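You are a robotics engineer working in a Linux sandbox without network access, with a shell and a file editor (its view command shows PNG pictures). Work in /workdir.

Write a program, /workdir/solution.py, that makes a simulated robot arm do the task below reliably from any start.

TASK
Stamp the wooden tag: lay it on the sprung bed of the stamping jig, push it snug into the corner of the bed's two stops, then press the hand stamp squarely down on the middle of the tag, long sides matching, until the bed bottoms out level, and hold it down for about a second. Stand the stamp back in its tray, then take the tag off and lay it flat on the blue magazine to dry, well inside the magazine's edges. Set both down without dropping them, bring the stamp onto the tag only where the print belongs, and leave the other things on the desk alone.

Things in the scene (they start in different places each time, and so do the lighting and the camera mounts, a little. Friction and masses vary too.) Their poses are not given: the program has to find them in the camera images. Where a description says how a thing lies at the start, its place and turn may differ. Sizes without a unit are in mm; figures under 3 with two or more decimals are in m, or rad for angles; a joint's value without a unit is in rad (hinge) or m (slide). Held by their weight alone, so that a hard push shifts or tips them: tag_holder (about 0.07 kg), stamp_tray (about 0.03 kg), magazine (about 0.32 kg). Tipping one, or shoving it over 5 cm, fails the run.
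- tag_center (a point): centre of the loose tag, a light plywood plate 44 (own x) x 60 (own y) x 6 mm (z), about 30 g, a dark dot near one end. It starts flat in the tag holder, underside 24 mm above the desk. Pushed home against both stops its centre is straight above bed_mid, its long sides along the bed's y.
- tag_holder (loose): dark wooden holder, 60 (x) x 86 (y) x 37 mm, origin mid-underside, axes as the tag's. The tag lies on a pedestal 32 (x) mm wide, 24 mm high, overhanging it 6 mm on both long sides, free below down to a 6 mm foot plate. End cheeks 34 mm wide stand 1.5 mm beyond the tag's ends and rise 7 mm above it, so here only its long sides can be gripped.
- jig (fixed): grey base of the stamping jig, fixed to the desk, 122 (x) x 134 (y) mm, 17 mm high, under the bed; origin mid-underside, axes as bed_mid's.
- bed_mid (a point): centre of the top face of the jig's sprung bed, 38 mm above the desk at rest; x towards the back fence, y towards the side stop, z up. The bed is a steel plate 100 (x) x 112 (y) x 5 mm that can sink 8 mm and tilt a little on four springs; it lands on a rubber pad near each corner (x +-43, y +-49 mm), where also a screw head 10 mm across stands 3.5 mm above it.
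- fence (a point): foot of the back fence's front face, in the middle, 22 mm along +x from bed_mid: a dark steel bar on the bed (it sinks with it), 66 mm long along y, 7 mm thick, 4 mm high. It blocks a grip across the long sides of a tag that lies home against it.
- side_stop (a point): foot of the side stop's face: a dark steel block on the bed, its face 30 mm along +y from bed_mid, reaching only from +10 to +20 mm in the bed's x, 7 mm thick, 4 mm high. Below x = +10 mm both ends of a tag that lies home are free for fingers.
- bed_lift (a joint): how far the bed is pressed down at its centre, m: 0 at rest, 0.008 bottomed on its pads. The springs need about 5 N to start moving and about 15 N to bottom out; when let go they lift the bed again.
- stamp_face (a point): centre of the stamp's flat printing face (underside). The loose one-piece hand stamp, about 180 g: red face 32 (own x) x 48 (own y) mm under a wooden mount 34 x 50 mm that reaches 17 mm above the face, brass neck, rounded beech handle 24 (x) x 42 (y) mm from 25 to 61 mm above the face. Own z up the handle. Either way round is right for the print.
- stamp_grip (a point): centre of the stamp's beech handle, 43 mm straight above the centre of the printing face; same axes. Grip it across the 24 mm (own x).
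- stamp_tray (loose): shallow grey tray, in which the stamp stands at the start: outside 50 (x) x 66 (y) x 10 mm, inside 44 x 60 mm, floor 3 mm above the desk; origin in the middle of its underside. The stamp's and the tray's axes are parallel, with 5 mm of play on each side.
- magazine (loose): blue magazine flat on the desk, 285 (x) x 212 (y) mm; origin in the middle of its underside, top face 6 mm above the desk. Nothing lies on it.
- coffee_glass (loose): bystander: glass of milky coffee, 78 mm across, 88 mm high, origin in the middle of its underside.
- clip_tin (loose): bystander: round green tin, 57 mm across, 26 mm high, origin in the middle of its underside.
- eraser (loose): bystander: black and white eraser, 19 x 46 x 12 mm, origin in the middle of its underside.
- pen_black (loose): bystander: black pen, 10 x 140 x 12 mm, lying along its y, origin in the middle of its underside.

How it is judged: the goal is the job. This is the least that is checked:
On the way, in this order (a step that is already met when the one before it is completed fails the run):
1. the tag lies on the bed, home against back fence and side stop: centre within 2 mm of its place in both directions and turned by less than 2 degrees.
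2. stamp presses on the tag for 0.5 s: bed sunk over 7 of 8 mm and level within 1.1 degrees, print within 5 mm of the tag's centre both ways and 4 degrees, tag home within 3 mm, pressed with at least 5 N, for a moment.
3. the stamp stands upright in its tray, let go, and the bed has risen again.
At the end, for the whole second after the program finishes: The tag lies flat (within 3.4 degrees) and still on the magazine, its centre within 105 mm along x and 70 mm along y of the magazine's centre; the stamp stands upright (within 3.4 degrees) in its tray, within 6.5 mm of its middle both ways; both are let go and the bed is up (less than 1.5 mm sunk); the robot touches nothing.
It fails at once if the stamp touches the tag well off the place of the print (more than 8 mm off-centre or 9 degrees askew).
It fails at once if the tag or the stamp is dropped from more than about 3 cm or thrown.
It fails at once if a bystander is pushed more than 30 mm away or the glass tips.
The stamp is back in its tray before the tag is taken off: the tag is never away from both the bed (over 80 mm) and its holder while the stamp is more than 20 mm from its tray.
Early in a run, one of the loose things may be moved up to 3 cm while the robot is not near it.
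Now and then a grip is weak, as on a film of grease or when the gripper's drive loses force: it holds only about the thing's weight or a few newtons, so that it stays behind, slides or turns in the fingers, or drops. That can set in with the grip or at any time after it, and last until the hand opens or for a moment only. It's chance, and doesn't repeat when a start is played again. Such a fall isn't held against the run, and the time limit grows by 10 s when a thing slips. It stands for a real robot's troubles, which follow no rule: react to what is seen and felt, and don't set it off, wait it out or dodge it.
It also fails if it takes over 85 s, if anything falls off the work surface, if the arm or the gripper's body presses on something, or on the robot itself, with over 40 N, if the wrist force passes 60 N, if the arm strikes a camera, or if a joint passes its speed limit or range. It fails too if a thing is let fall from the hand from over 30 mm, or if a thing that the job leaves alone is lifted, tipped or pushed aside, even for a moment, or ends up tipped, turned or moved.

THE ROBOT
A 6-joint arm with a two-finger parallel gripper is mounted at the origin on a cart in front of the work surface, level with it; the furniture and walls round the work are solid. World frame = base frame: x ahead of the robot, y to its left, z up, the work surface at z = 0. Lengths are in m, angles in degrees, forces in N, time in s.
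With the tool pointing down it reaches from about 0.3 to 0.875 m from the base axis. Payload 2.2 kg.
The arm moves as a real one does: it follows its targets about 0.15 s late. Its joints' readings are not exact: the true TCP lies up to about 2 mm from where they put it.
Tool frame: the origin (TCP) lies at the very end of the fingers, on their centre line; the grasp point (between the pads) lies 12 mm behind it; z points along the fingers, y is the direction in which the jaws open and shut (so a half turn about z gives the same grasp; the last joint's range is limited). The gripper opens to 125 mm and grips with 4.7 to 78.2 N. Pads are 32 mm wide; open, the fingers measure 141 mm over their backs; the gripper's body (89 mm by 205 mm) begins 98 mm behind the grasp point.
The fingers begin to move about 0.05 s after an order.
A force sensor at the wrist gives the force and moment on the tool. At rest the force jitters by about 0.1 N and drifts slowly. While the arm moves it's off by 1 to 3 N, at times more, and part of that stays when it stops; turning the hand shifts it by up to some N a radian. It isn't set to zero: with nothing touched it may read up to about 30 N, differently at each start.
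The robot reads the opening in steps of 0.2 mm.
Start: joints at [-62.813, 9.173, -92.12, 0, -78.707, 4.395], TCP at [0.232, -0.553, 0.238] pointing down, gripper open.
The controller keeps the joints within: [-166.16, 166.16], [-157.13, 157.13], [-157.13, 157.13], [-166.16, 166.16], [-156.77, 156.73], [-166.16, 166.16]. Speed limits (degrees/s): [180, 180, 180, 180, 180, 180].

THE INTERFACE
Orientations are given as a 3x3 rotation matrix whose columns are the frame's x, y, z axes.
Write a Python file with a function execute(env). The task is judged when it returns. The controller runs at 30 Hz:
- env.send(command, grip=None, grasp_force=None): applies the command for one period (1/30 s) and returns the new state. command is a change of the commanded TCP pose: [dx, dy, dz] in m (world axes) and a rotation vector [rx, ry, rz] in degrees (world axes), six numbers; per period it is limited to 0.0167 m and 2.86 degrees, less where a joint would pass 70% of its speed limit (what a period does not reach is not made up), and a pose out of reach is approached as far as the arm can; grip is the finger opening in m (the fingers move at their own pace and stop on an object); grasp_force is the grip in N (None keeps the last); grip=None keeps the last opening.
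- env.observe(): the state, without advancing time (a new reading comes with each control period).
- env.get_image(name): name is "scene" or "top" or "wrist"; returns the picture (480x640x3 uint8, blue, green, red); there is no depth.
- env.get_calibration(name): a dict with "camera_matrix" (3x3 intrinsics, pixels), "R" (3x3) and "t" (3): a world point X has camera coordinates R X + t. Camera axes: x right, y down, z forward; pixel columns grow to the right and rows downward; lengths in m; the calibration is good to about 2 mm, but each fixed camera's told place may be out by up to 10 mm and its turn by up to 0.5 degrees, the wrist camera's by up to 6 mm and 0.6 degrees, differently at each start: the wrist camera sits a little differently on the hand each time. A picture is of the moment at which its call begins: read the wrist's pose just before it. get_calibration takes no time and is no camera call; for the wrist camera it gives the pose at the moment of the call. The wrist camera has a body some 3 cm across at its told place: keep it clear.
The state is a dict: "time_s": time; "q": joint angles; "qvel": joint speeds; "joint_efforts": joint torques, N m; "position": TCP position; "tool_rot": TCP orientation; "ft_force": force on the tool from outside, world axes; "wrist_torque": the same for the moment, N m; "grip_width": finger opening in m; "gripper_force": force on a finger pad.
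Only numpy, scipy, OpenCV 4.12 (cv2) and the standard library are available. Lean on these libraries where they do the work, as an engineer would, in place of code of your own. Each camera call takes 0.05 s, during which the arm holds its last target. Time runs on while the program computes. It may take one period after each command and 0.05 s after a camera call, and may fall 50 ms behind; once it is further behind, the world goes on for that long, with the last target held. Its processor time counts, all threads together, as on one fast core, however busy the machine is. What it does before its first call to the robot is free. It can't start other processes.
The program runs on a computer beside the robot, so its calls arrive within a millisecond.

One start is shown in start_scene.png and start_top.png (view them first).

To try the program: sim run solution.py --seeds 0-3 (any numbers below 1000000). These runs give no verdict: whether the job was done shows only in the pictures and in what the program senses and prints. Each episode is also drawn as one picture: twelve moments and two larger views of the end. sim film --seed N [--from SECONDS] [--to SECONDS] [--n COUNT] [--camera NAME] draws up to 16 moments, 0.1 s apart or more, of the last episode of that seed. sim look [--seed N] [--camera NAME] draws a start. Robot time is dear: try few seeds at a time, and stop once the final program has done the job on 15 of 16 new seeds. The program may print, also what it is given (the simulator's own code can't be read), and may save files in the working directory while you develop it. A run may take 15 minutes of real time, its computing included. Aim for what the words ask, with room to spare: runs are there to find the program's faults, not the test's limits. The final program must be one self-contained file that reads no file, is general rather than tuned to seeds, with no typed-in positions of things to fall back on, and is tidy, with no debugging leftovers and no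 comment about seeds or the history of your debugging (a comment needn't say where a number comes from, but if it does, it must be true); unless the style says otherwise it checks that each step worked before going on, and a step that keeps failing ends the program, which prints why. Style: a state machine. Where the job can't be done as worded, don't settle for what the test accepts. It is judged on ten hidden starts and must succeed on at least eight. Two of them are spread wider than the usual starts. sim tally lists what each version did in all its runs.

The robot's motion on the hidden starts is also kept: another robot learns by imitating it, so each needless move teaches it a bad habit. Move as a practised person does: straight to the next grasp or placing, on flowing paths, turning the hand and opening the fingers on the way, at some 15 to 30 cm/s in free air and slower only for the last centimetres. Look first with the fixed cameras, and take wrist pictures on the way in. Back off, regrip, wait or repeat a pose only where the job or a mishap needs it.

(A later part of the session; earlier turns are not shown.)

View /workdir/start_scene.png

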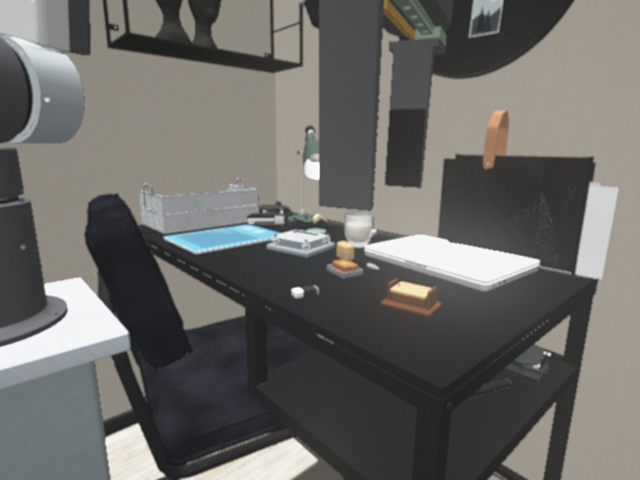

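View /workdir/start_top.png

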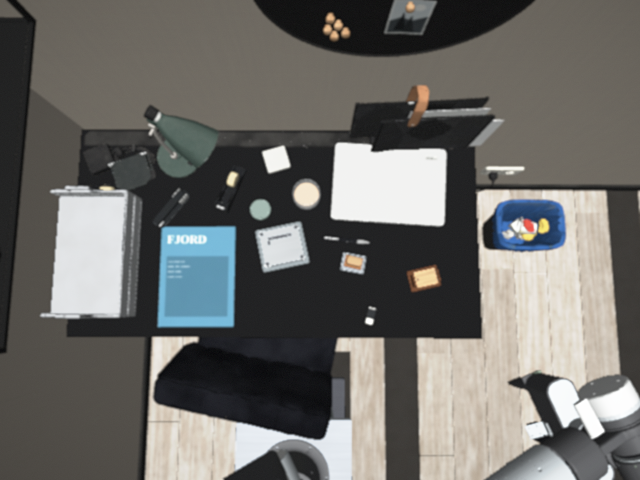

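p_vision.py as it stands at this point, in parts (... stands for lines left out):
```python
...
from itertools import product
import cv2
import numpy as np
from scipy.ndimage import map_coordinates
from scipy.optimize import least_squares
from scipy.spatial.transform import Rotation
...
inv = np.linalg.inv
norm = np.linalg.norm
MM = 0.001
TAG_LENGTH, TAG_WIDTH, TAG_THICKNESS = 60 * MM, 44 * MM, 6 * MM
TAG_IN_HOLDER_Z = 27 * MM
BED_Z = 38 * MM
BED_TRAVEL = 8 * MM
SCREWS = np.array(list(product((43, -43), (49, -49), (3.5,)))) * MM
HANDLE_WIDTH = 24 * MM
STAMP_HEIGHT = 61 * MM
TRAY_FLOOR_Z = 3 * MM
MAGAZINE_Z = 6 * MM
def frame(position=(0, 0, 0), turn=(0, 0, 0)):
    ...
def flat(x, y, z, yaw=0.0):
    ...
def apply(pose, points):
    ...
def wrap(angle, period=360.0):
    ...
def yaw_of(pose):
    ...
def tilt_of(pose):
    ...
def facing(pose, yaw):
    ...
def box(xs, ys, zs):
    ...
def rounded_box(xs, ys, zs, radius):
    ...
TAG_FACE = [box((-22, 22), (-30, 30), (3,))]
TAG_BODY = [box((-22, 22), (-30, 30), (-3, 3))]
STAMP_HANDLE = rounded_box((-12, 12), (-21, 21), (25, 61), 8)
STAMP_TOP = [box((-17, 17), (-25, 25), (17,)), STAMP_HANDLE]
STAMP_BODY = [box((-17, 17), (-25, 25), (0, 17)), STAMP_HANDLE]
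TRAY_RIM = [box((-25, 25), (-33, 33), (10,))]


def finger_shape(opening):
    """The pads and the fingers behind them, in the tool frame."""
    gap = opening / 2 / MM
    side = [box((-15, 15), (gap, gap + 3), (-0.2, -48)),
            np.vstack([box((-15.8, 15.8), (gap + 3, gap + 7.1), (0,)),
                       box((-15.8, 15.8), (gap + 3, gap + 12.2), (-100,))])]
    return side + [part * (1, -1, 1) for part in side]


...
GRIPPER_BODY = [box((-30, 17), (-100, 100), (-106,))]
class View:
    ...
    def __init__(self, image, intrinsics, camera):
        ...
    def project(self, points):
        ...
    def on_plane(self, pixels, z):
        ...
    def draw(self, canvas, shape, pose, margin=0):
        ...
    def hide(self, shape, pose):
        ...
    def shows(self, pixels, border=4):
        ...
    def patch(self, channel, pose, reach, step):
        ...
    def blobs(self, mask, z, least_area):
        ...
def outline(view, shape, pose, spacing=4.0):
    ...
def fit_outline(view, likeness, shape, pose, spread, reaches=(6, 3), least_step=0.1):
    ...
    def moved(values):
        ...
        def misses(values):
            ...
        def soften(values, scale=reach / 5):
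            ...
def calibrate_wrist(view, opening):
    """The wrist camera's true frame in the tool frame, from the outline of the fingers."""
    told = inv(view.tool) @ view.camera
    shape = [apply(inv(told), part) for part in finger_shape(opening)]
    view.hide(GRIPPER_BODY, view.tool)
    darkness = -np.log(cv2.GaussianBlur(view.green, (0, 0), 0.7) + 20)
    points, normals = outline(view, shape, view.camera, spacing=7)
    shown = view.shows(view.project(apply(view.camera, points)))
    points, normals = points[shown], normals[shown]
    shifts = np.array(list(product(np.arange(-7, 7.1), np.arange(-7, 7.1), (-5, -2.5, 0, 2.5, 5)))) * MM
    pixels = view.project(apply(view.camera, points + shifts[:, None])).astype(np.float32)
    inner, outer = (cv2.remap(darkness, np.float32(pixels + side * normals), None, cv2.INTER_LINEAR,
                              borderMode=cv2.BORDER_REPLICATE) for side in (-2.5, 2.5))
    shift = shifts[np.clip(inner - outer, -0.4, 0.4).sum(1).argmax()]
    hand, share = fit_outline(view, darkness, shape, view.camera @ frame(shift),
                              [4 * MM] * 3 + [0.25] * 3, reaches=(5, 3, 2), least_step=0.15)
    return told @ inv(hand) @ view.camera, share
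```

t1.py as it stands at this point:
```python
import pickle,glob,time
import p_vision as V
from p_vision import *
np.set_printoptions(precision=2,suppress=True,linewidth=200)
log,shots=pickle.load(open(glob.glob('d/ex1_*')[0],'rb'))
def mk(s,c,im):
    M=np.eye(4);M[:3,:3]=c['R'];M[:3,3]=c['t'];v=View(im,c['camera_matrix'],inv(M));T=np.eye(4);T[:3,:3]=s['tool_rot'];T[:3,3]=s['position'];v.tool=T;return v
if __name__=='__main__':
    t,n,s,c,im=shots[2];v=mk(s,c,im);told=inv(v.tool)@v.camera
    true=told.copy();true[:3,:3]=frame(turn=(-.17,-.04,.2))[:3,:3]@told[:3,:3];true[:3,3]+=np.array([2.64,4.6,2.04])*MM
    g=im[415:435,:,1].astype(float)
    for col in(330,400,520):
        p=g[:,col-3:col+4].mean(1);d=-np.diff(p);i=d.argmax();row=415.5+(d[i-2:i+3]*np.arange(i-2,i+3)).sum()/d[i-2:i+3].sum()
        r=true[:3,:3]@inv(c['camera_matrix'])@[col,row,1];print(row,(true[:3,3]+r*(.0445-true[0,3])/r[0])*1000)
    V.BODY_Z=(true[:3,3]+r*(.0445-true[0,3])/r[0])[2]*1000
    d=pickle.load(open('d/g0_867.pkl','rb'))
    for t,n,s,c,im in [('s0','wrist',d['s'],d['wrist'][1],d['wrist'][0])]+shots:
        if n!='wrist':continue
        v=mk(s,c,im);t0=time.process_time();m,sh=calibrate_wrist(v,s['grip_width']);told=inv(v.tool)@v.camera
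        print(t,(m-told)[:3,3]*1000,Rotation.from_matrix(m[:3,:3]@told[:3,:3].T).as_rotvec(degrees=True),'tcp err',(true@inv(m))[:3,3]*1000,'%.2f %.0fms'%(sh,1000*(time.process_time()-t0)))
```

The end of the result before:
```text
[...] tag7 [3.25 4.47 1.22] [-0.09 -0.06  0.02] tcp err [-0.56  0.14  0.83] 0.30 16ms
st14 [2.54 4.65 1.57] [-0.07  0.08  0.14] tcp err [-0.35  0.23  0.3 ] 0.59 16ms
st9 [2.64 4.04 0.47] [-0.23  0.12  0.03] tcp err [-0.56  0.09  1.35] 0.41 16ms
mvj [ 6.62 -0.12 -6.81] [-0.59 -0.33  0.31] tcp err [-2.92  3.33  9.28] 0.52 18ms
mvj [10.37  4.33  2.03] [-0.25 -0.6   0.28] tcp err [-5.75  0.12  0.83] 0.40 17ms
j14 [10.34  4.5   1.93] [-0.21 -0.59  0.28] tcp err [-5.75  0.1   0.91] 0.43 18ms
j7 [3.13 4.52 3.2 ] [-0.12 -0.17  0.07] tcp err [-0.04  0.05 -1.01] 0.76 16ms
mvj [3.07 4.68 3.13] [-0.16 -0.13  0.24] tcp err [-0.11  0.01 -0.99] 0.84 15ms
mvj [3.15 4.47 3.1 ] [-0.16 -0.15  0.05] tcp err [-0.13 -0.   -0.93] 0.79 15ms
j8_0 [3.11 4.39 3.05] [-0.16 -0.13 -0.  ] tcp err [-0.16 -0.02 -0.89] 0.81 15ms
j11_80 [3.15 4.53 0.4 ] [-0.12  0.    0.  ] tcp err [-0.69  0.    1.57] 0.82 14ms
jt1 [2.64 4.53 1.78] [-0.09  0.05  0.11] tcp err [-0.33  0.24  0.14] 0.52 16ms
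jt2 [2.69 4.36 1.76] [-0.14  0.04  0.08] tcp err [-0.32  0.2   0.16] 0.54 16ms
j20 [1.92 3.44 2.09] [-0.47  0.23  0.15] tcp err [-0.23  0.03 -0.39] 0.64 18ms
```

```bash
cd /workdir; for s in 2 3 4 5 6 7 8 9 10 11 12 13 14 15 16 17; do sim look --seed $s --camera wrist; done | tail -1; python3 - <<'E'
s=open('p_vision.py').read()
s=s.replace('''def finger_shape(opening):
    """The pads and the fingers behind them, in the tool frame."""''','''def finger_shape(opening):
    """The pads and the fingers behind them, in the tool frame."""''')
s=s.replace("    view.hide(GRIPPER_BODY, view.tool)\n","    view.hide([box((-25, 25), (-100, 100), (-55, -100))], view.tool)\n")
s=s.replace("spacing=7)","spacing=5)").replace("(-5, -2.5, 0, 2.5, 5)","np.arange(-6, 6.1, 1.5)").replace("np.arange(-7, 7.1), np.arange(-7, 7.1)","np.arange(-8, 8.1), np.arange(-8, 8.1)")
open('p_vision.py','w').write(s)
E
cat > t2.py <<'E'
from t1 import *
t,n,s,c,im=shots[2];ims=[]
for k in range(14,30):
    im=cv2.imread('pics/look_%d.png'%k)
    v=mk(s,c,im);t0=time.process_time();m,sh=calibrate_wrist(v,s['grip_width']);told=inv(v.tool)@v.camera
    print(k,(m-told)[:3,3]*1000,Rotation.from_matrix(m[:3,:3]@told[:3,:3].T).as_rotvec(degrees=True),'%.2f %.0fms'%(sh,1000*(time.process_time()-t0)))
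    v2=View(im,c['camera_matrix'],m);p,_=outline(v2,finger_shape(.125),np.eye(4));o=(255*(im/255.)**.6).astype(np.uint8)
    for q in v2.project(p):cv2.circle(o,tuple(q.round().astype(int)),0,(0,0,255),-1)
    ims.append(o[220:460])
cv2.imwrite('m.png',np.vstack([np.hstack(ims[i:i+3]) for i in range(0,15,3)]))
E
OMP_NUM_THREADS=1 python3 t1.py;OMP_NUM_THREADS=1 python3 t2.py
```

View /workdir/m.png

```text
picture: /workdir/pics/look_29.png
423.9363057324841 [  44.5    -2.14 -155.3 ]
424.8582434514638 [  44.5     5.14 -155.51]
423.7637450199203 [  44.5    17.69 -155.41]
s0 [ 8.18 -2.01 -4.25] [ 0. -0. -0.] tcp err [-5.72  6.93  6.18] 0.00 9ms
start [ 7.21  4.   -4.48] [-0. -0. -0.] tcp err [-4.73  0.94  6.45] 0.00 7ms
mv [ 5.08  2.22 -6.24] [-0.05 -0.    0.19] tcp err [-2.58  2.83  8.21] 0.68 17ms
mv [ 5.01  1.97 -5.68] [-0.06 -0.01  0.19] tcp err [-2.51  3.01  7.67] 0.73 17ms
tag13 [7.16 5.   0.13] [-0. -0. -0.] tcp err [-4.69 -0.06  1.86] 0.00 8ms
tag7 [ 5.21  2.   -0.32] [-0.  0. -0.] tcp err [-2.75  2.91  2.27] 0.00 7ms
st14 [5.45 1.   7.44] [0. 0. 0.] tcp err [-2.98  3.9  -5.47] 0.00 7ms
st9 [5.79 1.   5.97] [ 0.  0. -0.] tcp err [-3.31  3.91 -4.03] 0.00 7ms
mvj [7.45 5.   3.28] [-0. -0.  0.] tcp err [-4.97 -0.09 -1.33] 0.00 7ms
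mvj [7.45 5.   3.28] [-0.  0.  0.] tcp err [-4.97 -0.07 -1.3 ] 0.00 7ms
j14 [7.45 5.   3.28] [0. 0. 0.] tcp err [-4.97 -0.07 -1.31] 0.00 7ms
j7 [2.54 4.89 2.62] [-0.02  0.    0.06] tcp err [-0.05  0.02 -0.66] 1.00 15ms
mvj [1.56 5.   6.52] [0. 0. 0.] tcp err [ 0.93 -0.08 -4.57] 0.00 7ms
mvj [1.56 5.   6.52] [-0.  0.  0.] tcp err [ 0.94 -0.07 -4.55] 0.00 7ms
j8_0 [1.56 5.   6.52] [ 0.  0. -0.] tcp err [ 0.92 -0.08 -4.55] 0.00 7ms
j11_80 [ 3.27  6.   -0.78] [-0. -0. -0.] tcp err [-0.78 -1.04  2.75] 0.00 6ms
jt1 [ 7.84  3.99 -2.79] [ 0.  0. -0.] tcp err [-5.37  0.94  4.76] 0.00 7ms
jt2 [ 5.26  2.   -4.93] [-0.  0.  0.] tcp err [-2.78  2.95  6.89] 0.00 7ms
j20 [ 4.92  7.   -3.47] [-0. -0.  0.] tcp err [-2.44 -2.07  5.45] 0.00 8ms
14 [ 7.21 -3.   -4.48] [-0. -0. -0.] 0.00 11ms
15 [ 4.58 -0.   -2.01] [-0. -0. -0.] 0.00 8ms
16 [ 1.04 -3.18 -5.72] [-0.07 -0.02  0.09] 0.65 18ms
17 [-1.3  -3.66 -8.4 ] [-0.18 -0.11  0.35] 0.83 18ms
18 [ 5.21 -2.   -0.32] [-0. -0. -0.] 0.00 9ms
19 [ 3.07 -1.21 -6.93] [-0.08  0.05  0.23] 0.73 16ms
20 [ 4.15  0.16 -4.01] [-0.09  0.02  0.25] 0.83 15ms
21 [ 4.87 -2.    1.14] [-0. -0. -0.] 0.00 8ms
22 [ 8.18  3.99 -4.25] [-0. -0. -0.] 0.00 8ms
23 [ 7.2  -4.   -4.48] [-0. -0. -0.] 0.00 8ms
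24 [ 0.84 -1.55 -3.48] [-0.08  0.01  0.18] 0.77 16ms
25 [ 4.87 -3.    1.14] [-0. -0. -0.] 0.00 8ms
26 [ 7.5  -1.   -1.33] [-0. -0. -0.] 0.00 8ms
27 [4.53 6.   2.6 ] [-0. -0. -0.] 0.00 8ms
28 [ 5.55 -1.   -1.78] [-0. -0. -0.] 0.00 8ms
29 [-0.52 -1.   -1.08] [-0.1  -0.1   0.26] 0.81 15ms
```

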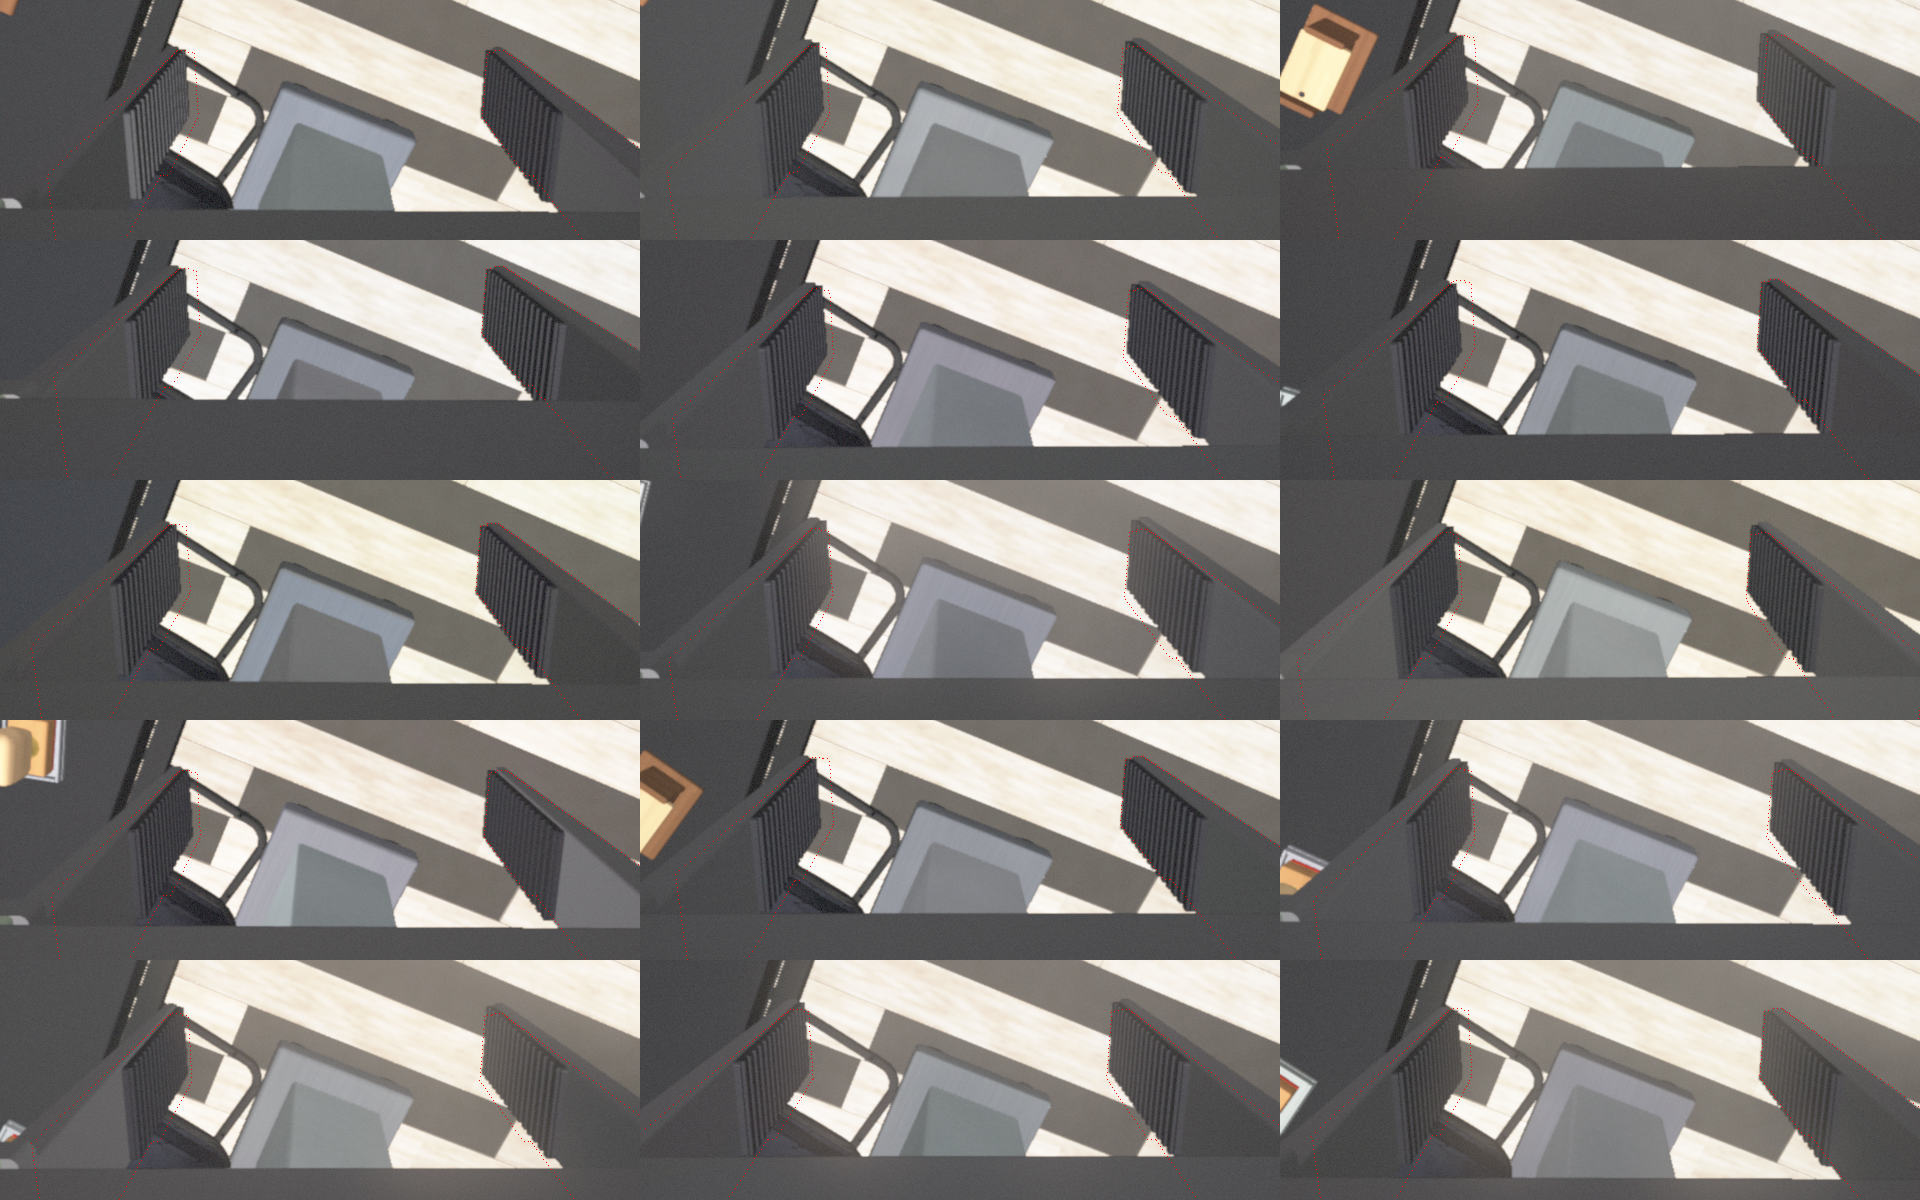

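```bash
cd /workdir; python3 - <<'E'
s=open('p_vision.py').read()
s=s.replace("box((-25, 25), (-100, 100), (-55, -100))","box((-40, 10), (-100, 100), (-85,))")
s=s.replace("darkness = -np.log(cv2.GaussianBlur(view.green, (0, 0), 0.7) + 20)","darkness = -np.log(cv2.GaussianBlur(view.green, (0, 0), 0.7).clip(45, 150))")
s=s.replace("np.clip(inner - outer, -0.4, 0.4)","np.clip(inner - outer, 0, 0.6)").replace("(-2.5, 2.5))","(-2, 2))").replace("reaches=(5, 3, 2), least_step=0.15","reaches=(4, 3, 2), least_step=0.15")
open('p_vision.py','w').write(s)
E
OMP_NUM_THREADS=1 python3 t1.py;OMP_NUM_THREADS=1 python3 t2.py
```

View /workdir/m.png

```text
423.9363057324841 [  44.5    -2.14 -155.3 ]
424.8582434514638 [  44.5     5.14 -155.51]
423.7637450199203 [  44.5    17.69 -155.41]
s0 [ 3.42 -0.52  2.58] [-0.14  0.05  0.52] tcp err [-1.05  5.63 -0.69] 0.66 41ms
start [2.55 5.63 2.07] [ 0.17 -0.04  0.26] tcp err [ 0.1   0.25 -0.04] 0.37 33ms
mv [2.56 4.72 2.64] [-0.15  0.06  0.15] tcp err [-0.26 -0.12 -0.73] 0.50 31ms
mv [ 5.19  1.72 -4.64] [-0.38 -0.15  0.34] tcp err [-2.15  2.29  6.86] 0.53 33ms
tag13 [-3.02 -5.95 -1.38] [-0.53  0.65  0.07] tcp err [3.13 9.08 2.66] 0.28 33ms
tag7 [ 6.27  0.73 -2.29] [-0.37 -0.1   0.06] tcp err [-3.46  2.91  4.41] 0.18 30ms
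st14 [2.56 4.59 1.2 ] [-0.04  0.11  0.1 ] tcp err [-0.46  0.34  0.63] 0.42 28ms
st9 [  8.29   1.02 -10.51] [ 0.19 -0.   -0.11] tcp err [-5.84  4.47 12.43] 0.21 28ms
mvj [2.59 4.59 1.73] [-0.11  0.01  0.18] tcp err [-0.14  0.17  0.22] 0.45 32ms
mvj [ 7.02 -1.09 -2.56] [ 0.   -0.04  0.07] tcp err [-4.39  6.14  4.58] 0.07 33ms
j14 [2.53 4.   6.75] [0. 0. 0.] tcp err [-0.05  0.93 -4.78] 0.00 23ms
j7 [3.   4.72 3.98] [-0.03 -0.05  0.04] tcp err [-0.33  0.15 -1.95] 0.77 29ms
mvj [3.42 4.65 3.88] [-0.1  -0.16  0.1 ] tcp err [-0.38  0.05 -1.71] 0.85 27ms
mvj [3.44 4.52 4.05] [-0.09 -0.15 -0.07] tcp err [-0.4   0.02 -1.87] 0.82 27ms
j8_0 [3.24 4.4  4.1 ] [-0.13 -0.08 -0.07] tcp err [-0.47 -0.01 -2.  ] 0.79 31ms
j11_80 [ 4.16  4.49 -3.2 ] [-0.11  0.06  0.01] tcp err [-1.91  0.07  5.09] 0.85 19ms
jt1 [2.61 4.38 1.94] [-0.1   0.11  0.06] tcp err [-0.51  0.3  -0.09] 0.35 32ms
jt2 [2.73 4.33 1.81] [-0.06  0.09 -0.02] tcp err [-0.56  0.36  0.03] 0.41 30ms
j20 [1.87 3.38 1.95] [-0.47  0.28  0.15] tcp err [-0.35  0.09 -0.31] 0.62 32ms
14 [ 5.19  0.6  -0.03] [ 0.26 -0.2   0.08] 0.65 39ms
15 [-0.04  1.12  3.25] [-0.09  0.06  0.44] 0.67 39ms
16 [-1.73  1.17 -3.68] [-0.05  0.17  0.45] 0.69 34ms
17 [-3.51  0.08 -1.24] [ 0.09 -0.17  0.26] 0.67 32ms
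18 [ 0.36 -0.8   5.03] [-0.08  0.13  0.44] 0.63 32ms
19 [0.35 2.44 2.22] [-0.05  0.1   0.49] 0.62 31ms
20 [2.24 3.37 2.35] [ 0.24 -0.11  0.09] 0.65 29ms
21 [ 0.9  -0.73  3.23] [ 0.21 -0.32  0.24] 0.69 28ms
22 [ 3.82  5.65 -1.79] [ 0.08 -0.12  0.46] 0.53 30ms
23 [ 5.73 -0.67 -0.82] [ 0.26 -0.23  0.13] 0.65 28ms
24 [-1.68  1.73  4.34] [-0.01  0.06  0.24] 0.64 31ms
25 [ 1.18 -1.15  4.02] [ 0.36 -0.31  0.18] 0.68 29ms
26 [3.07 0.19 2.13] [ 0.08 -0.11  0.26] 0.66 30ms
27 [-1.09  6.08  4.8 ] [-0.16  0.31  0.2 ] 0.65 32ms
28 [3.69 1.98 4.52] [ 0.17 -0.05 -0.01] 0.64 28ms
29 [-2.56  2.53  5.13] [ 0.26 -0.17  0.07] 0.66 29ms
```

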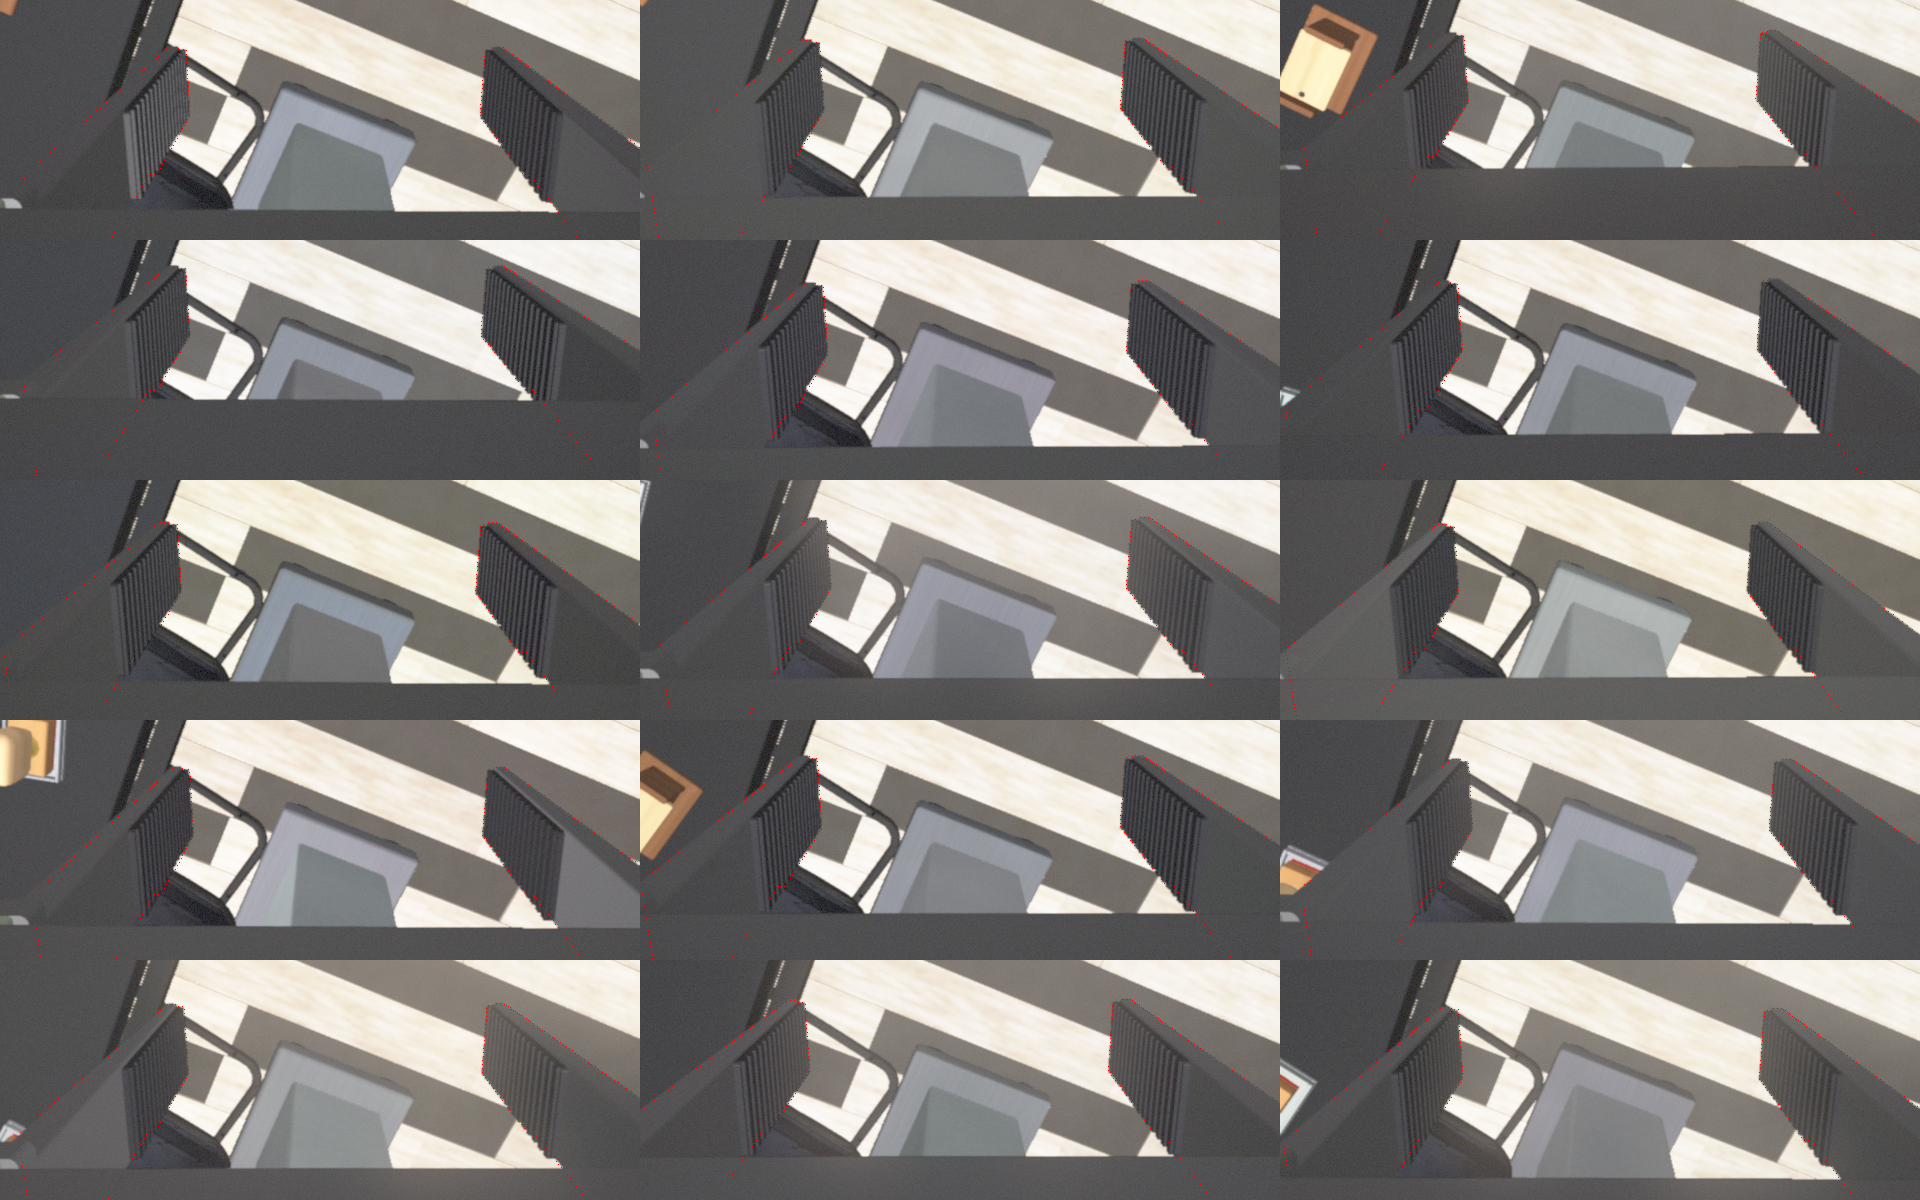

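```bash
cd /workdir; cat > p_find.py <<'E'


def search(view, mask, shape, poses, radius):
    """Slide each pose's silhouette over a mask, up to radius either way.

    Returns the pose that covers the mask best, and a score up to 1.
    """
    signed = (2 * np.float32(mask[::2, ::2]) - 1) * (view.hidden[::2, ::2] == 0)
    best, best_score = poses[0], -1.0
    for pose in poses:
        parts = [view.project(apply(pose, part)) / 2 for part in shape]
        low = np.floor(np.vstack(parts).min(0)).astype(int) - 4
        size = np.ceil(np.vstack(parts).max(0)).astype(int) + 5 - low
        inside = np.zeros(size[::-1], np.uint8)
        for part in parts:
            cv2.fillConvexPoly(inside, cv2.convexHull(np.int32((part - low).round())), 1)
        template = 3 * np.float32(inside) - 2 * cv2.dilate(inside, np.ones((7, 7)))
        slack = int(radius * view.intrinsics[0, 0] / apply(view.to_camera, pose[:3, 3])[2] / 2) + 1
        cut = np.float32([[1, 0, slack - low[0]], [0, 1, slack - low[1]]])
        area = cv2.warpAffine(signed, cut, tuple(size + 2 * slack), flags=cv2.INTER_NEAREST)
        _, score, _, spot = cv2.minMaxLoc(cv2.matchTemplate(area, template, cv2.TM_CCORR))
        score /= np.abs(template).sum()
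        if score > best_score:
            middle = apply(pose, np.mean([part.mean(0) for part in shape], axis=0))
            seen = view.on_plane(view.project(middle) + 2 * (np.array(spot) - slack), middle[2])[0]
            best, best_score = frame(seen - middle) @ pose, score
    return best, best_score


def turned(pose, angles):
    """The pose turned about the vertical through its origin by each angle."""
    return [frame(pose[:3, 3], (0, 0, angle)) @ frame(-pose[:3, 3]) @ pose for angle in angles]


def wood_mask(view):
    return (view.red - view.blue > 40) & (view.red > 130)


def pale_wood_mask(view):
    return (view.red - view.blue > 32) & (view.green > 120) & (view.green > 0.72 * view.red)


def inner_level(view, channel, shape, pose, percentile=50):
    """Typical value of a channel on what can be seen of a shape."""
    area = np.zeros_like(view.hidden)
    view.draw(area, shape, pose)
    values = channel[area > view.hidden]
    return max(np.percentile(values, percentile), 20.0) if len(values) else 255.0


ON_ITS_SUPPORT = (5 * MM, 5 * MM, 0, 0, 0, 8)
ANY_WAY = (8 * MM, 8 * MM, 10 * MM, 12, 12, 10)


def see_tag(view, guess, radius, turns=(0,), spread=ON_ITS_SUPPORT):
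    """The tag's pose near a guess, or None."""
    pose, score = search(view, pale_wood_mask(view), TAG_FACE, turned(guess, turns), radius)
    if score < 0.3:
        return None
    warmth = view.red - view.blue
    likeness = np.minimum(view.green / inner_level(view, view.green, TAG_FACE, pose),
                          warmth / inner_level(view, warmth, TAG_FACE, pose, 25))
    pose, share = fit_outline(view, likeness.clip(0, 1), TAG_FACE, pose, spread, (8, 4, 2))
    return pose if share > 0.6 else None


def see_stamp(view, guess, radius, turns=(0,), spread=ON_ITS_SUPPORT):
    """The pose of the stamp's face near a guess, or None."""
    pose, score = search(view, wood_mask(view), STAMP_TOP, turned(guess, turns), radius)
    if score < 0.3:
        return None
    likeness = np.minimum((view.red - view.blue) / 90, view.red / 200).clip(0, 1)
    pose, share = fit_outline(view, likeness, STAMP_TOP, pose, spread, (8, 4, 2))
    return pose if share > 0.5 else None


def see_tray(view, guess):
    """The tray's pose near a guess, or None."""
    likeness = view.blue / inner_level(view, view.blue, TRAY_RIM, guess, 75)
    likeness[wood_mask(view)] = 1
    pose, share = fit_outline(view, likeness.clip(0, 1), TRAY_RIM, guess, ON_ITS_SUPPORT, (12, 5, 3))
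    return pose if share > 0.6 else None


def see_screws(view, bed, slack):
    """Pixels of the bed's screw heads that can be seen, keyed by their index in SCREWS."""
    step = 0.5 * MM
    radii = norm(np.mgrid[-13:14, -13:14], axis=0) * step / MM
    template = np.float32(np.interp(radii, (1.7, 2.3, 4.7, 5.3), (0, 0.3, 0.3, 1)))
    found = {}
    for index, screw in enumerate(SCREWS):
        place, reach = bed @ frame(screw), slack + 7 * MM
        if apply(view.to_camera, place[:3, 3])[2] < 0.1:
            continue
        match = cv2.matchTemplate(view.patch(view.green, place, reach, step), template,
                                  cv2.TM_CCOEFF_NORMED)
        _, score, _, (column, row) = cv2.minMaxLoc(match[1:-1, 1:-1])
        if score < 0.7:
            continue
        near = match[row:row + 3, column:column + 3]
        peak = [(line[0] - line[2]) / (2 * (line[0] - 2 * line[1] + line[2]) - 1e-9)
                for line in (near[1], near[:, 1])]
        middle = np.r_[(np.array((column, row)) + peak + 14) * step - reach, 0]
        rim = view.project(apply(place, middle + box((-3, 3), (-3, 3), (0,))))
        if view.shows(rim).all():
            found[index] = view.project(apply(place, middle))
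    return found


def fit_bed(sightings, guess):
    """The bed's pose from sightings (view, index, pixel) of its screws, and the worst miss in pixels."""
    def pose_of(values):
        return flat(*(values[:3] * MM), values[3])

    def misses(values):
        screws = apply(pose_of(values), SCREWS)
        gaps = [view.project(screws[index]) - pixel for view, index, pixel in sightings]
        return np.r_[np.ravel(gaps), (values[2] - BED_Z / MM) * 0.25]

    fit = least_squares(misses, np.r_[guess[:3, 3] / MM, yaw_of(guess)], method="lm", xtol=1e-5)
    return pose_of(fit.x), np.abs(fit.fun).max()


def blob_of_size(view, mask, z, width, length, tolerance, away_from=None):
    """Pose of the blob within the arm's reach that comes closest to the size, or None."""
    best, least = None, tolerance
    for pose, blob_width, blob_length, _ in view.blobs(mask, z, 40):
        miss = np.hypot(blob_width - width, blob_length - length)
        apart = away_from is None or norm((pose - away_from)[:2, 3]) > 35 * MM
        if miss < least and apart and 0.3 < norm(pose[:2, 3]) < 0.875:
            best, least = pose, miss
    return best


def spot_tag(view, z):
    return blob_of_size(view, pale_wood_mask(view), z, TAG_WIDTH, TAG_LENGTH, 16 * MM)


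def spot_stamp(view, tag):
    return blob_of_size(view, wood_mask(view), 30 * MM, 34 * MM, 52 * MM, 20 * MM, away_from=tag)


def spot_glass(view):
    coffee = (view.red - view.blue > 15) & (view.green > 150)
    return blob_of_size(view, coffee, 75 * MM, 66 * MM, 66 * MM, 14 * MM)


def spot_magazine(view):
    blue = (view.blue - view.red > 35) & (view.green > 90)
    return blob_of_size(view, blue, MAGAZINE_Z, 212 * MM, 285 * MM, 40 * MM)


def spot_bed(view):
    """The bed's pose from above: a light square on the dark desk, with the fence as its mark."""
    step = 4 * MM
    grey = np.minimum(view.red, view.blue)
    desk, reach = flat(0.6, 0, 30 * MM), 0.6
    radii = norm(np.mgrid[-24:25, -24:25], axis=0) * step / MM
    disc = np.float32(np.interp(radii, (58, 80), (1, 0)))
    match = cv2.matchTemplate(view.patch(grey.clip(0, 150), desk, reach, step), disc - disc.mean(),
                              cv2.TM_CCORR)
    spot = (np.array(cv2.minMaxLoc(match)[3]) + 24) * step - reach
    rough = frame((*spot, 0)) @ desk

    step = 2.5 * MM
    y, x = np.mgrid[-28:29, -28:29] * step / MM
    template = np.float32((np.abs(x) < 61) & (np.abs(y) < 67))
    template[(np.abs(x - 25.5) < 4) & (np.abs(y) < 33)] = 0
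    template[(np.abs(x - 15) < 5) & (np.abs(y - 33.5) < 4)] = 0
    template = cv2.GaussianBlur(template, (0, 0), 1)
    fits = []
    for pose in turned(rough, range(0, 360, 4)):
        match = cv2.matchTemplate(view.patch(grey, pose, 90 * MM, step), template, cv2.TM_CCOEFF_NORMED)
        _, score, _, spot = cv2.minMaxLoc(match)
        fits.append((score, pose @ frame((*(np.array(spot) - 8) * step, BED_Z - 30 * MM))))
    score, pose = max(fits, key=lambda fit: fit[0])
    return pose if score > 0.6 else None
E
cat > t3.py <<'E'
import pickle,glob,time
exec(open('p_vision.py').read()+open('p_find.py').read())
np.set_printoptions(precision=2,suppress=True,linewidth=200)
log,shots=pickle.load(open(glob.glob('d/ex1_*')[0],'rb'))
def mk(s,c,im,mount=None):
    M=np.eye(4);M[:3,:3]=c['R'];M[:3,3]=c['t'];T=np.eye(4);T[:3,:3]=s['tool_rot'];T[:3,3]=s['position']
    v=View(im,c['camera_matrix'],inv(M) if mount is None else T@mount);v.tool=T
    if mount is not None: v.hide(finger_shape(s['grip_width'])+GRIPPER_BODY,T)
    return v
def P(p): return None if p is None else np.r_[p[:3,3]*1000,yaw_of(p)].round(1).tolist()
def T(f,*a,**k):
    t=time.process_time();r=f(*a,**k);T.t=round(1000*(time.process_time()-t));return r
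def ov(o,v,shape,p,col=(0,0,255)):
    if p is None:return
    for q in v.project(apply(p,outline(v,shape,p)[0])):cv2.circle(o,tuple(q.round().astype(int).tolist()),0,col,-1)
if __name__=='__main__':
  t,n,s,c,im=shots[0]
  for k in range(12,0,-1):
    v=mk(s,c,cv2.imread('pics/look_%d.png'%k));tag=spot_tag(v,.03);st=spot_stamp(v,tag);bed=T(spot_bed,v)
    print(k,P(tag),P(st),P(bed),T.t,P(spot_magazine(v)),P(spot_glass(v)))
  t,n,s,c,im=shots[2];mount,_=calibrate_wrist(mk(s,c,im),s['grip_width'])
  tag[2,3]=.027;st[2,3]=.003;ims=[]
  for t,n,s,c,im in shots[2:]:
    if n!='wrist':continue
    v=mk(s,c,im,mount);o=im.copy();o[v.hidden>0,1]+=25
    a=T(see_tag,v,tag,.045,(-8,0,8));ta=T.t;b=T(see_stamp,v,st,.045,(-12,0,12));tb=T.t
    tr=None if b is None else see_tray(v,frame((0,0,-.003))@b)
    sc=T(see_screws,v,bed,.022);f=fit_bed([(v,i,p) for i,p in sc.items()],bed) if len(sc)>1 else (None,0)
    print(t,'tag',P(a),ta,'st',P(b),tb,'tray',P(tr),'bed',list(sc),P(f[0]),round(f[1],2),T.t)
    if a is not None:
        a2=see_tag(v,a,.01,spread=ANY_WAY)
        if a2 is not None:print('      free',P(a2),tilt_of(a2))
    ov(o,v,TAG_FACE,a,(255,0,0));ov(o,v,STAMP_TOP,b,(255,0,0));ov(o,v,TRAY_RIM,tr);ims.append(o)
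  cv2.imwrite('m.png',np.vstack([np.hstack(ims[i:i+3]) for i in(0,3,6)]))
E
OMP_NUM_THREADS=1 python3 t3.py
```

View /workdir/m.png

```text
12 [414.5, -323.9, 30.0, -18.4] [465.5, -233.9, 30.0, -23.7] [558.5, 48.0, 38.0, 0.0] 49 [536.4, 304.4, 6.0, -85.8] [753.3, -20.6, 75.0, -1.0]
11 [573.6, -231.3, 30.0, -7.4] [399.4, -414.2, 30.0, 12.0] [565.7, -79.1, 38.0, -16.0] 48 [501.6, 302.5, 6.0, 87.3] [710.0, -1.0, 75.0, -1.1]
10 [520.4, -333.0, 30.0, -32.9] [534.0, -190.9, 30.0, -1.5] [495.7, 78.5, 38.0, 8.0] 48 [520.2, 292.9, 6.0, -82.9] [761.4, 46.8, 75.0, -46.2]
9 [510.1, -105.8, 30.0, -13.7] [470.8, -390.2, 30.0, -2.2] [510.4, 63.5, 38.0, -12.0] 48 [519.8, 276.4, 6.0, 88.5] [743.0, 7.9, 75.0, 62.7]
8 [498.7, -99.1, 30.0, -1.1] [488.3, -371.5, 30.0, 19.3] [504.0, 64.0, 38.0, 12.0] 48 [507.5, 293.1, 6.0, -82.9] [701.9, 36.1, 75.0, 44.3]
7 [601.2, -101.1, 30.0, -7.5] [403.2, -232.6, 30.0, -1.1] [486.8, -25.9, 38.0, -8.0] 50 [529.8, 352.1, 6.0, -84.2] [772.6, 56.2, 75.0, -0.8]
6 [567.9, -284.8, 30.0, 32.1] [524.4, -407.3, 30.0, 4.1] [533.5, -130.5, 38.0, 0.0] 48 [547.9, 245.5, 6.0, -85.1] [726.4, -1.3, 75.0, -1.1]
5 [530.7, -423.5, 30.0, 4.1] [572.7, -174.1, 30.0, 17.3] [504.7, 93.0, 38.0, -8.0] 48 [508.9, 295.7, 6.0, 88.5] [777.2, -29.8, 75.0, -46.4]
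4 [385.3, -372.8, 30.0, -5.8] [558.3, -292.2, 30.0, 17.3] [490.4, -19.3, 38.0, 16.0] 49 [497.9, 265.9, 6.0, -86.4] [741.7, -23.8, 75.0, 44.3]
3 [470.1, -466.8, 30.0, -18.5] [581.0, -234.1, 30.0, 11.4] [480.0, -56.0, 38.0, 4.0] 48 [534.6, 282.1, 6.0, -85.9] [773.0, -35.2, 75.0, 44.3]
2 [489.2, -450.2, 30.0, -1.1] [484.7, -285.7, 30.0, -19.6] [492.0, -84.0, 38.0, -8.0] 48 [523.2, 292.1, 6.0, -83.6] [742.7, -6.9, 75.0, -1.1]
1 [495.2, -207.8, 30.0, -46.3] [421.3, -355.2, 30.0, -1.1] [488.0, -40.0, 38.0, 8.0] 48 [541.2, 238.9, 6.0, -84.5] [785.6, 14.0, 75.0, -1.1]
start tag None 2 st [422.9, -376.4, 3.0, -0.3] 6 tray [425.3, -372.1, -0.0, -1.1] bed [] None 0 1
mv tag None 2 st [426.6, -372.1, 3.0, -0.2] 7 tray [425.6, -367.8, -0.0, -1.3] bed [] None 0 1
mv tag [503.4, -221.1, 27.0, -44.4] 7 st [427.6, -368.9, 3.0, -0.4] 6 tray [425.8, -367.5, -0.0, -1.4] bed [] None 0 1
      free [503.0, -222.0, 29.2, -44.2] 1.2124211789264574
tag13 tag [503.2, -221.2, 27.0, -44.3] 8 st None 1 tray None bed [] None 0 1
      free [503.2, -221.3, 27.6, -44.3] 0.16551928812843392
tag7 tag [503.0, -221.1, 27.0, -44.3] 8 st None 2 tray None bed [] None 0 1
      free [503.0, -221.2, 27.2, -44.3] 0.18408093034196812
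st14 tag None 1 st [427.7, -369.4, 3.0, -0.5] 6 tray [425.8, -367.8, -0.0, -1.5] bed [] None 0 1
st9 tag None 2 st [427.5, -369.7, 3.0, -0.4] 7 tray [425.7, -367.8, -0.0, -1.3] bed [] None 0 1
mvj tag [503.2, -221.1, 27.0, -44.3] 8 st [427.7, -368.7, 3.0, -0.3] 7 tray [425.7, -367.7, -0.0, -1.3] bed [] None 0 1
      free [503.1, -221.4, 27.7, -44.1] 1.138377889189826
mvj tag [503.2, -221.0, 27.0, -44.4] 8 st None 2 tray None bed [1, 3] [497.0, -53.3, 36.9, 8.8] 0.29 1
      free [503.2, -221.0, 26.1, -44.3] 1.0518137106018592
j14 tag None 2 st None 2 tray None bed [0, 1, 2, 3] [497.2, -52.9, 36.6, 8.6] 0.34 2
j7 tag None 2 st None 5 tray None bed [1, 3] [496.9, -52.8, 36.5, 8.6] 0.37 2
mvj tag None 2 st None 5 tray None bed [0, 1, 3] [496.7, -52.7, 35.7, 8.6] 0.58 2
mvj tag [502.6, -220.4, 27.0, -44.4] 8 st None 4 tray None bed [0, 1, 2, 3] [496.5, -52.4, 36.2, 8.6] 0.57 2
      free [502.6, -220.4, 27.0, -44.4] 0.6475704414236686
j8_0 tag [502.1, -220.5, 27.0, -44.4] 8 st None 2 tray None bed [0, 1, 3] [496.3, -52.5, 36.1, 8.8] 0.81 1
      free [501.3, -221.6, 25.9, -44.9] 2.6905900434733723
j11_80 tag None 2 st None 1 tray None bed [0, 1, 2] [495.5, -52.9, 35.8, 8.6] 0.55 1
jt1 tag [501.0, -221.4, 27.0, -44.4] 8 st None 1 tray None bed [0, 1, 3] [496.0, -52.5, 35.7, 8.7] 1.0 1
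      free [500.1, -222.8, 23.6, -44.4] 1.4266405407827931
jt2 tag None 2 st None 4 tray None bed [0, 1, 2] [495.7, -52.4, 35.4, 8.6] 0.64 2
j20 tag [503.0, -219.4, 27.0, -44.4] 7 st None 3 tray None bed [0, 1, 2, 3] [496.9, -51.8, 37.0, 8.6] 0.37 2
      free [503.0, -219.6, 26.8, -44.2] 1.2982739926454439
```

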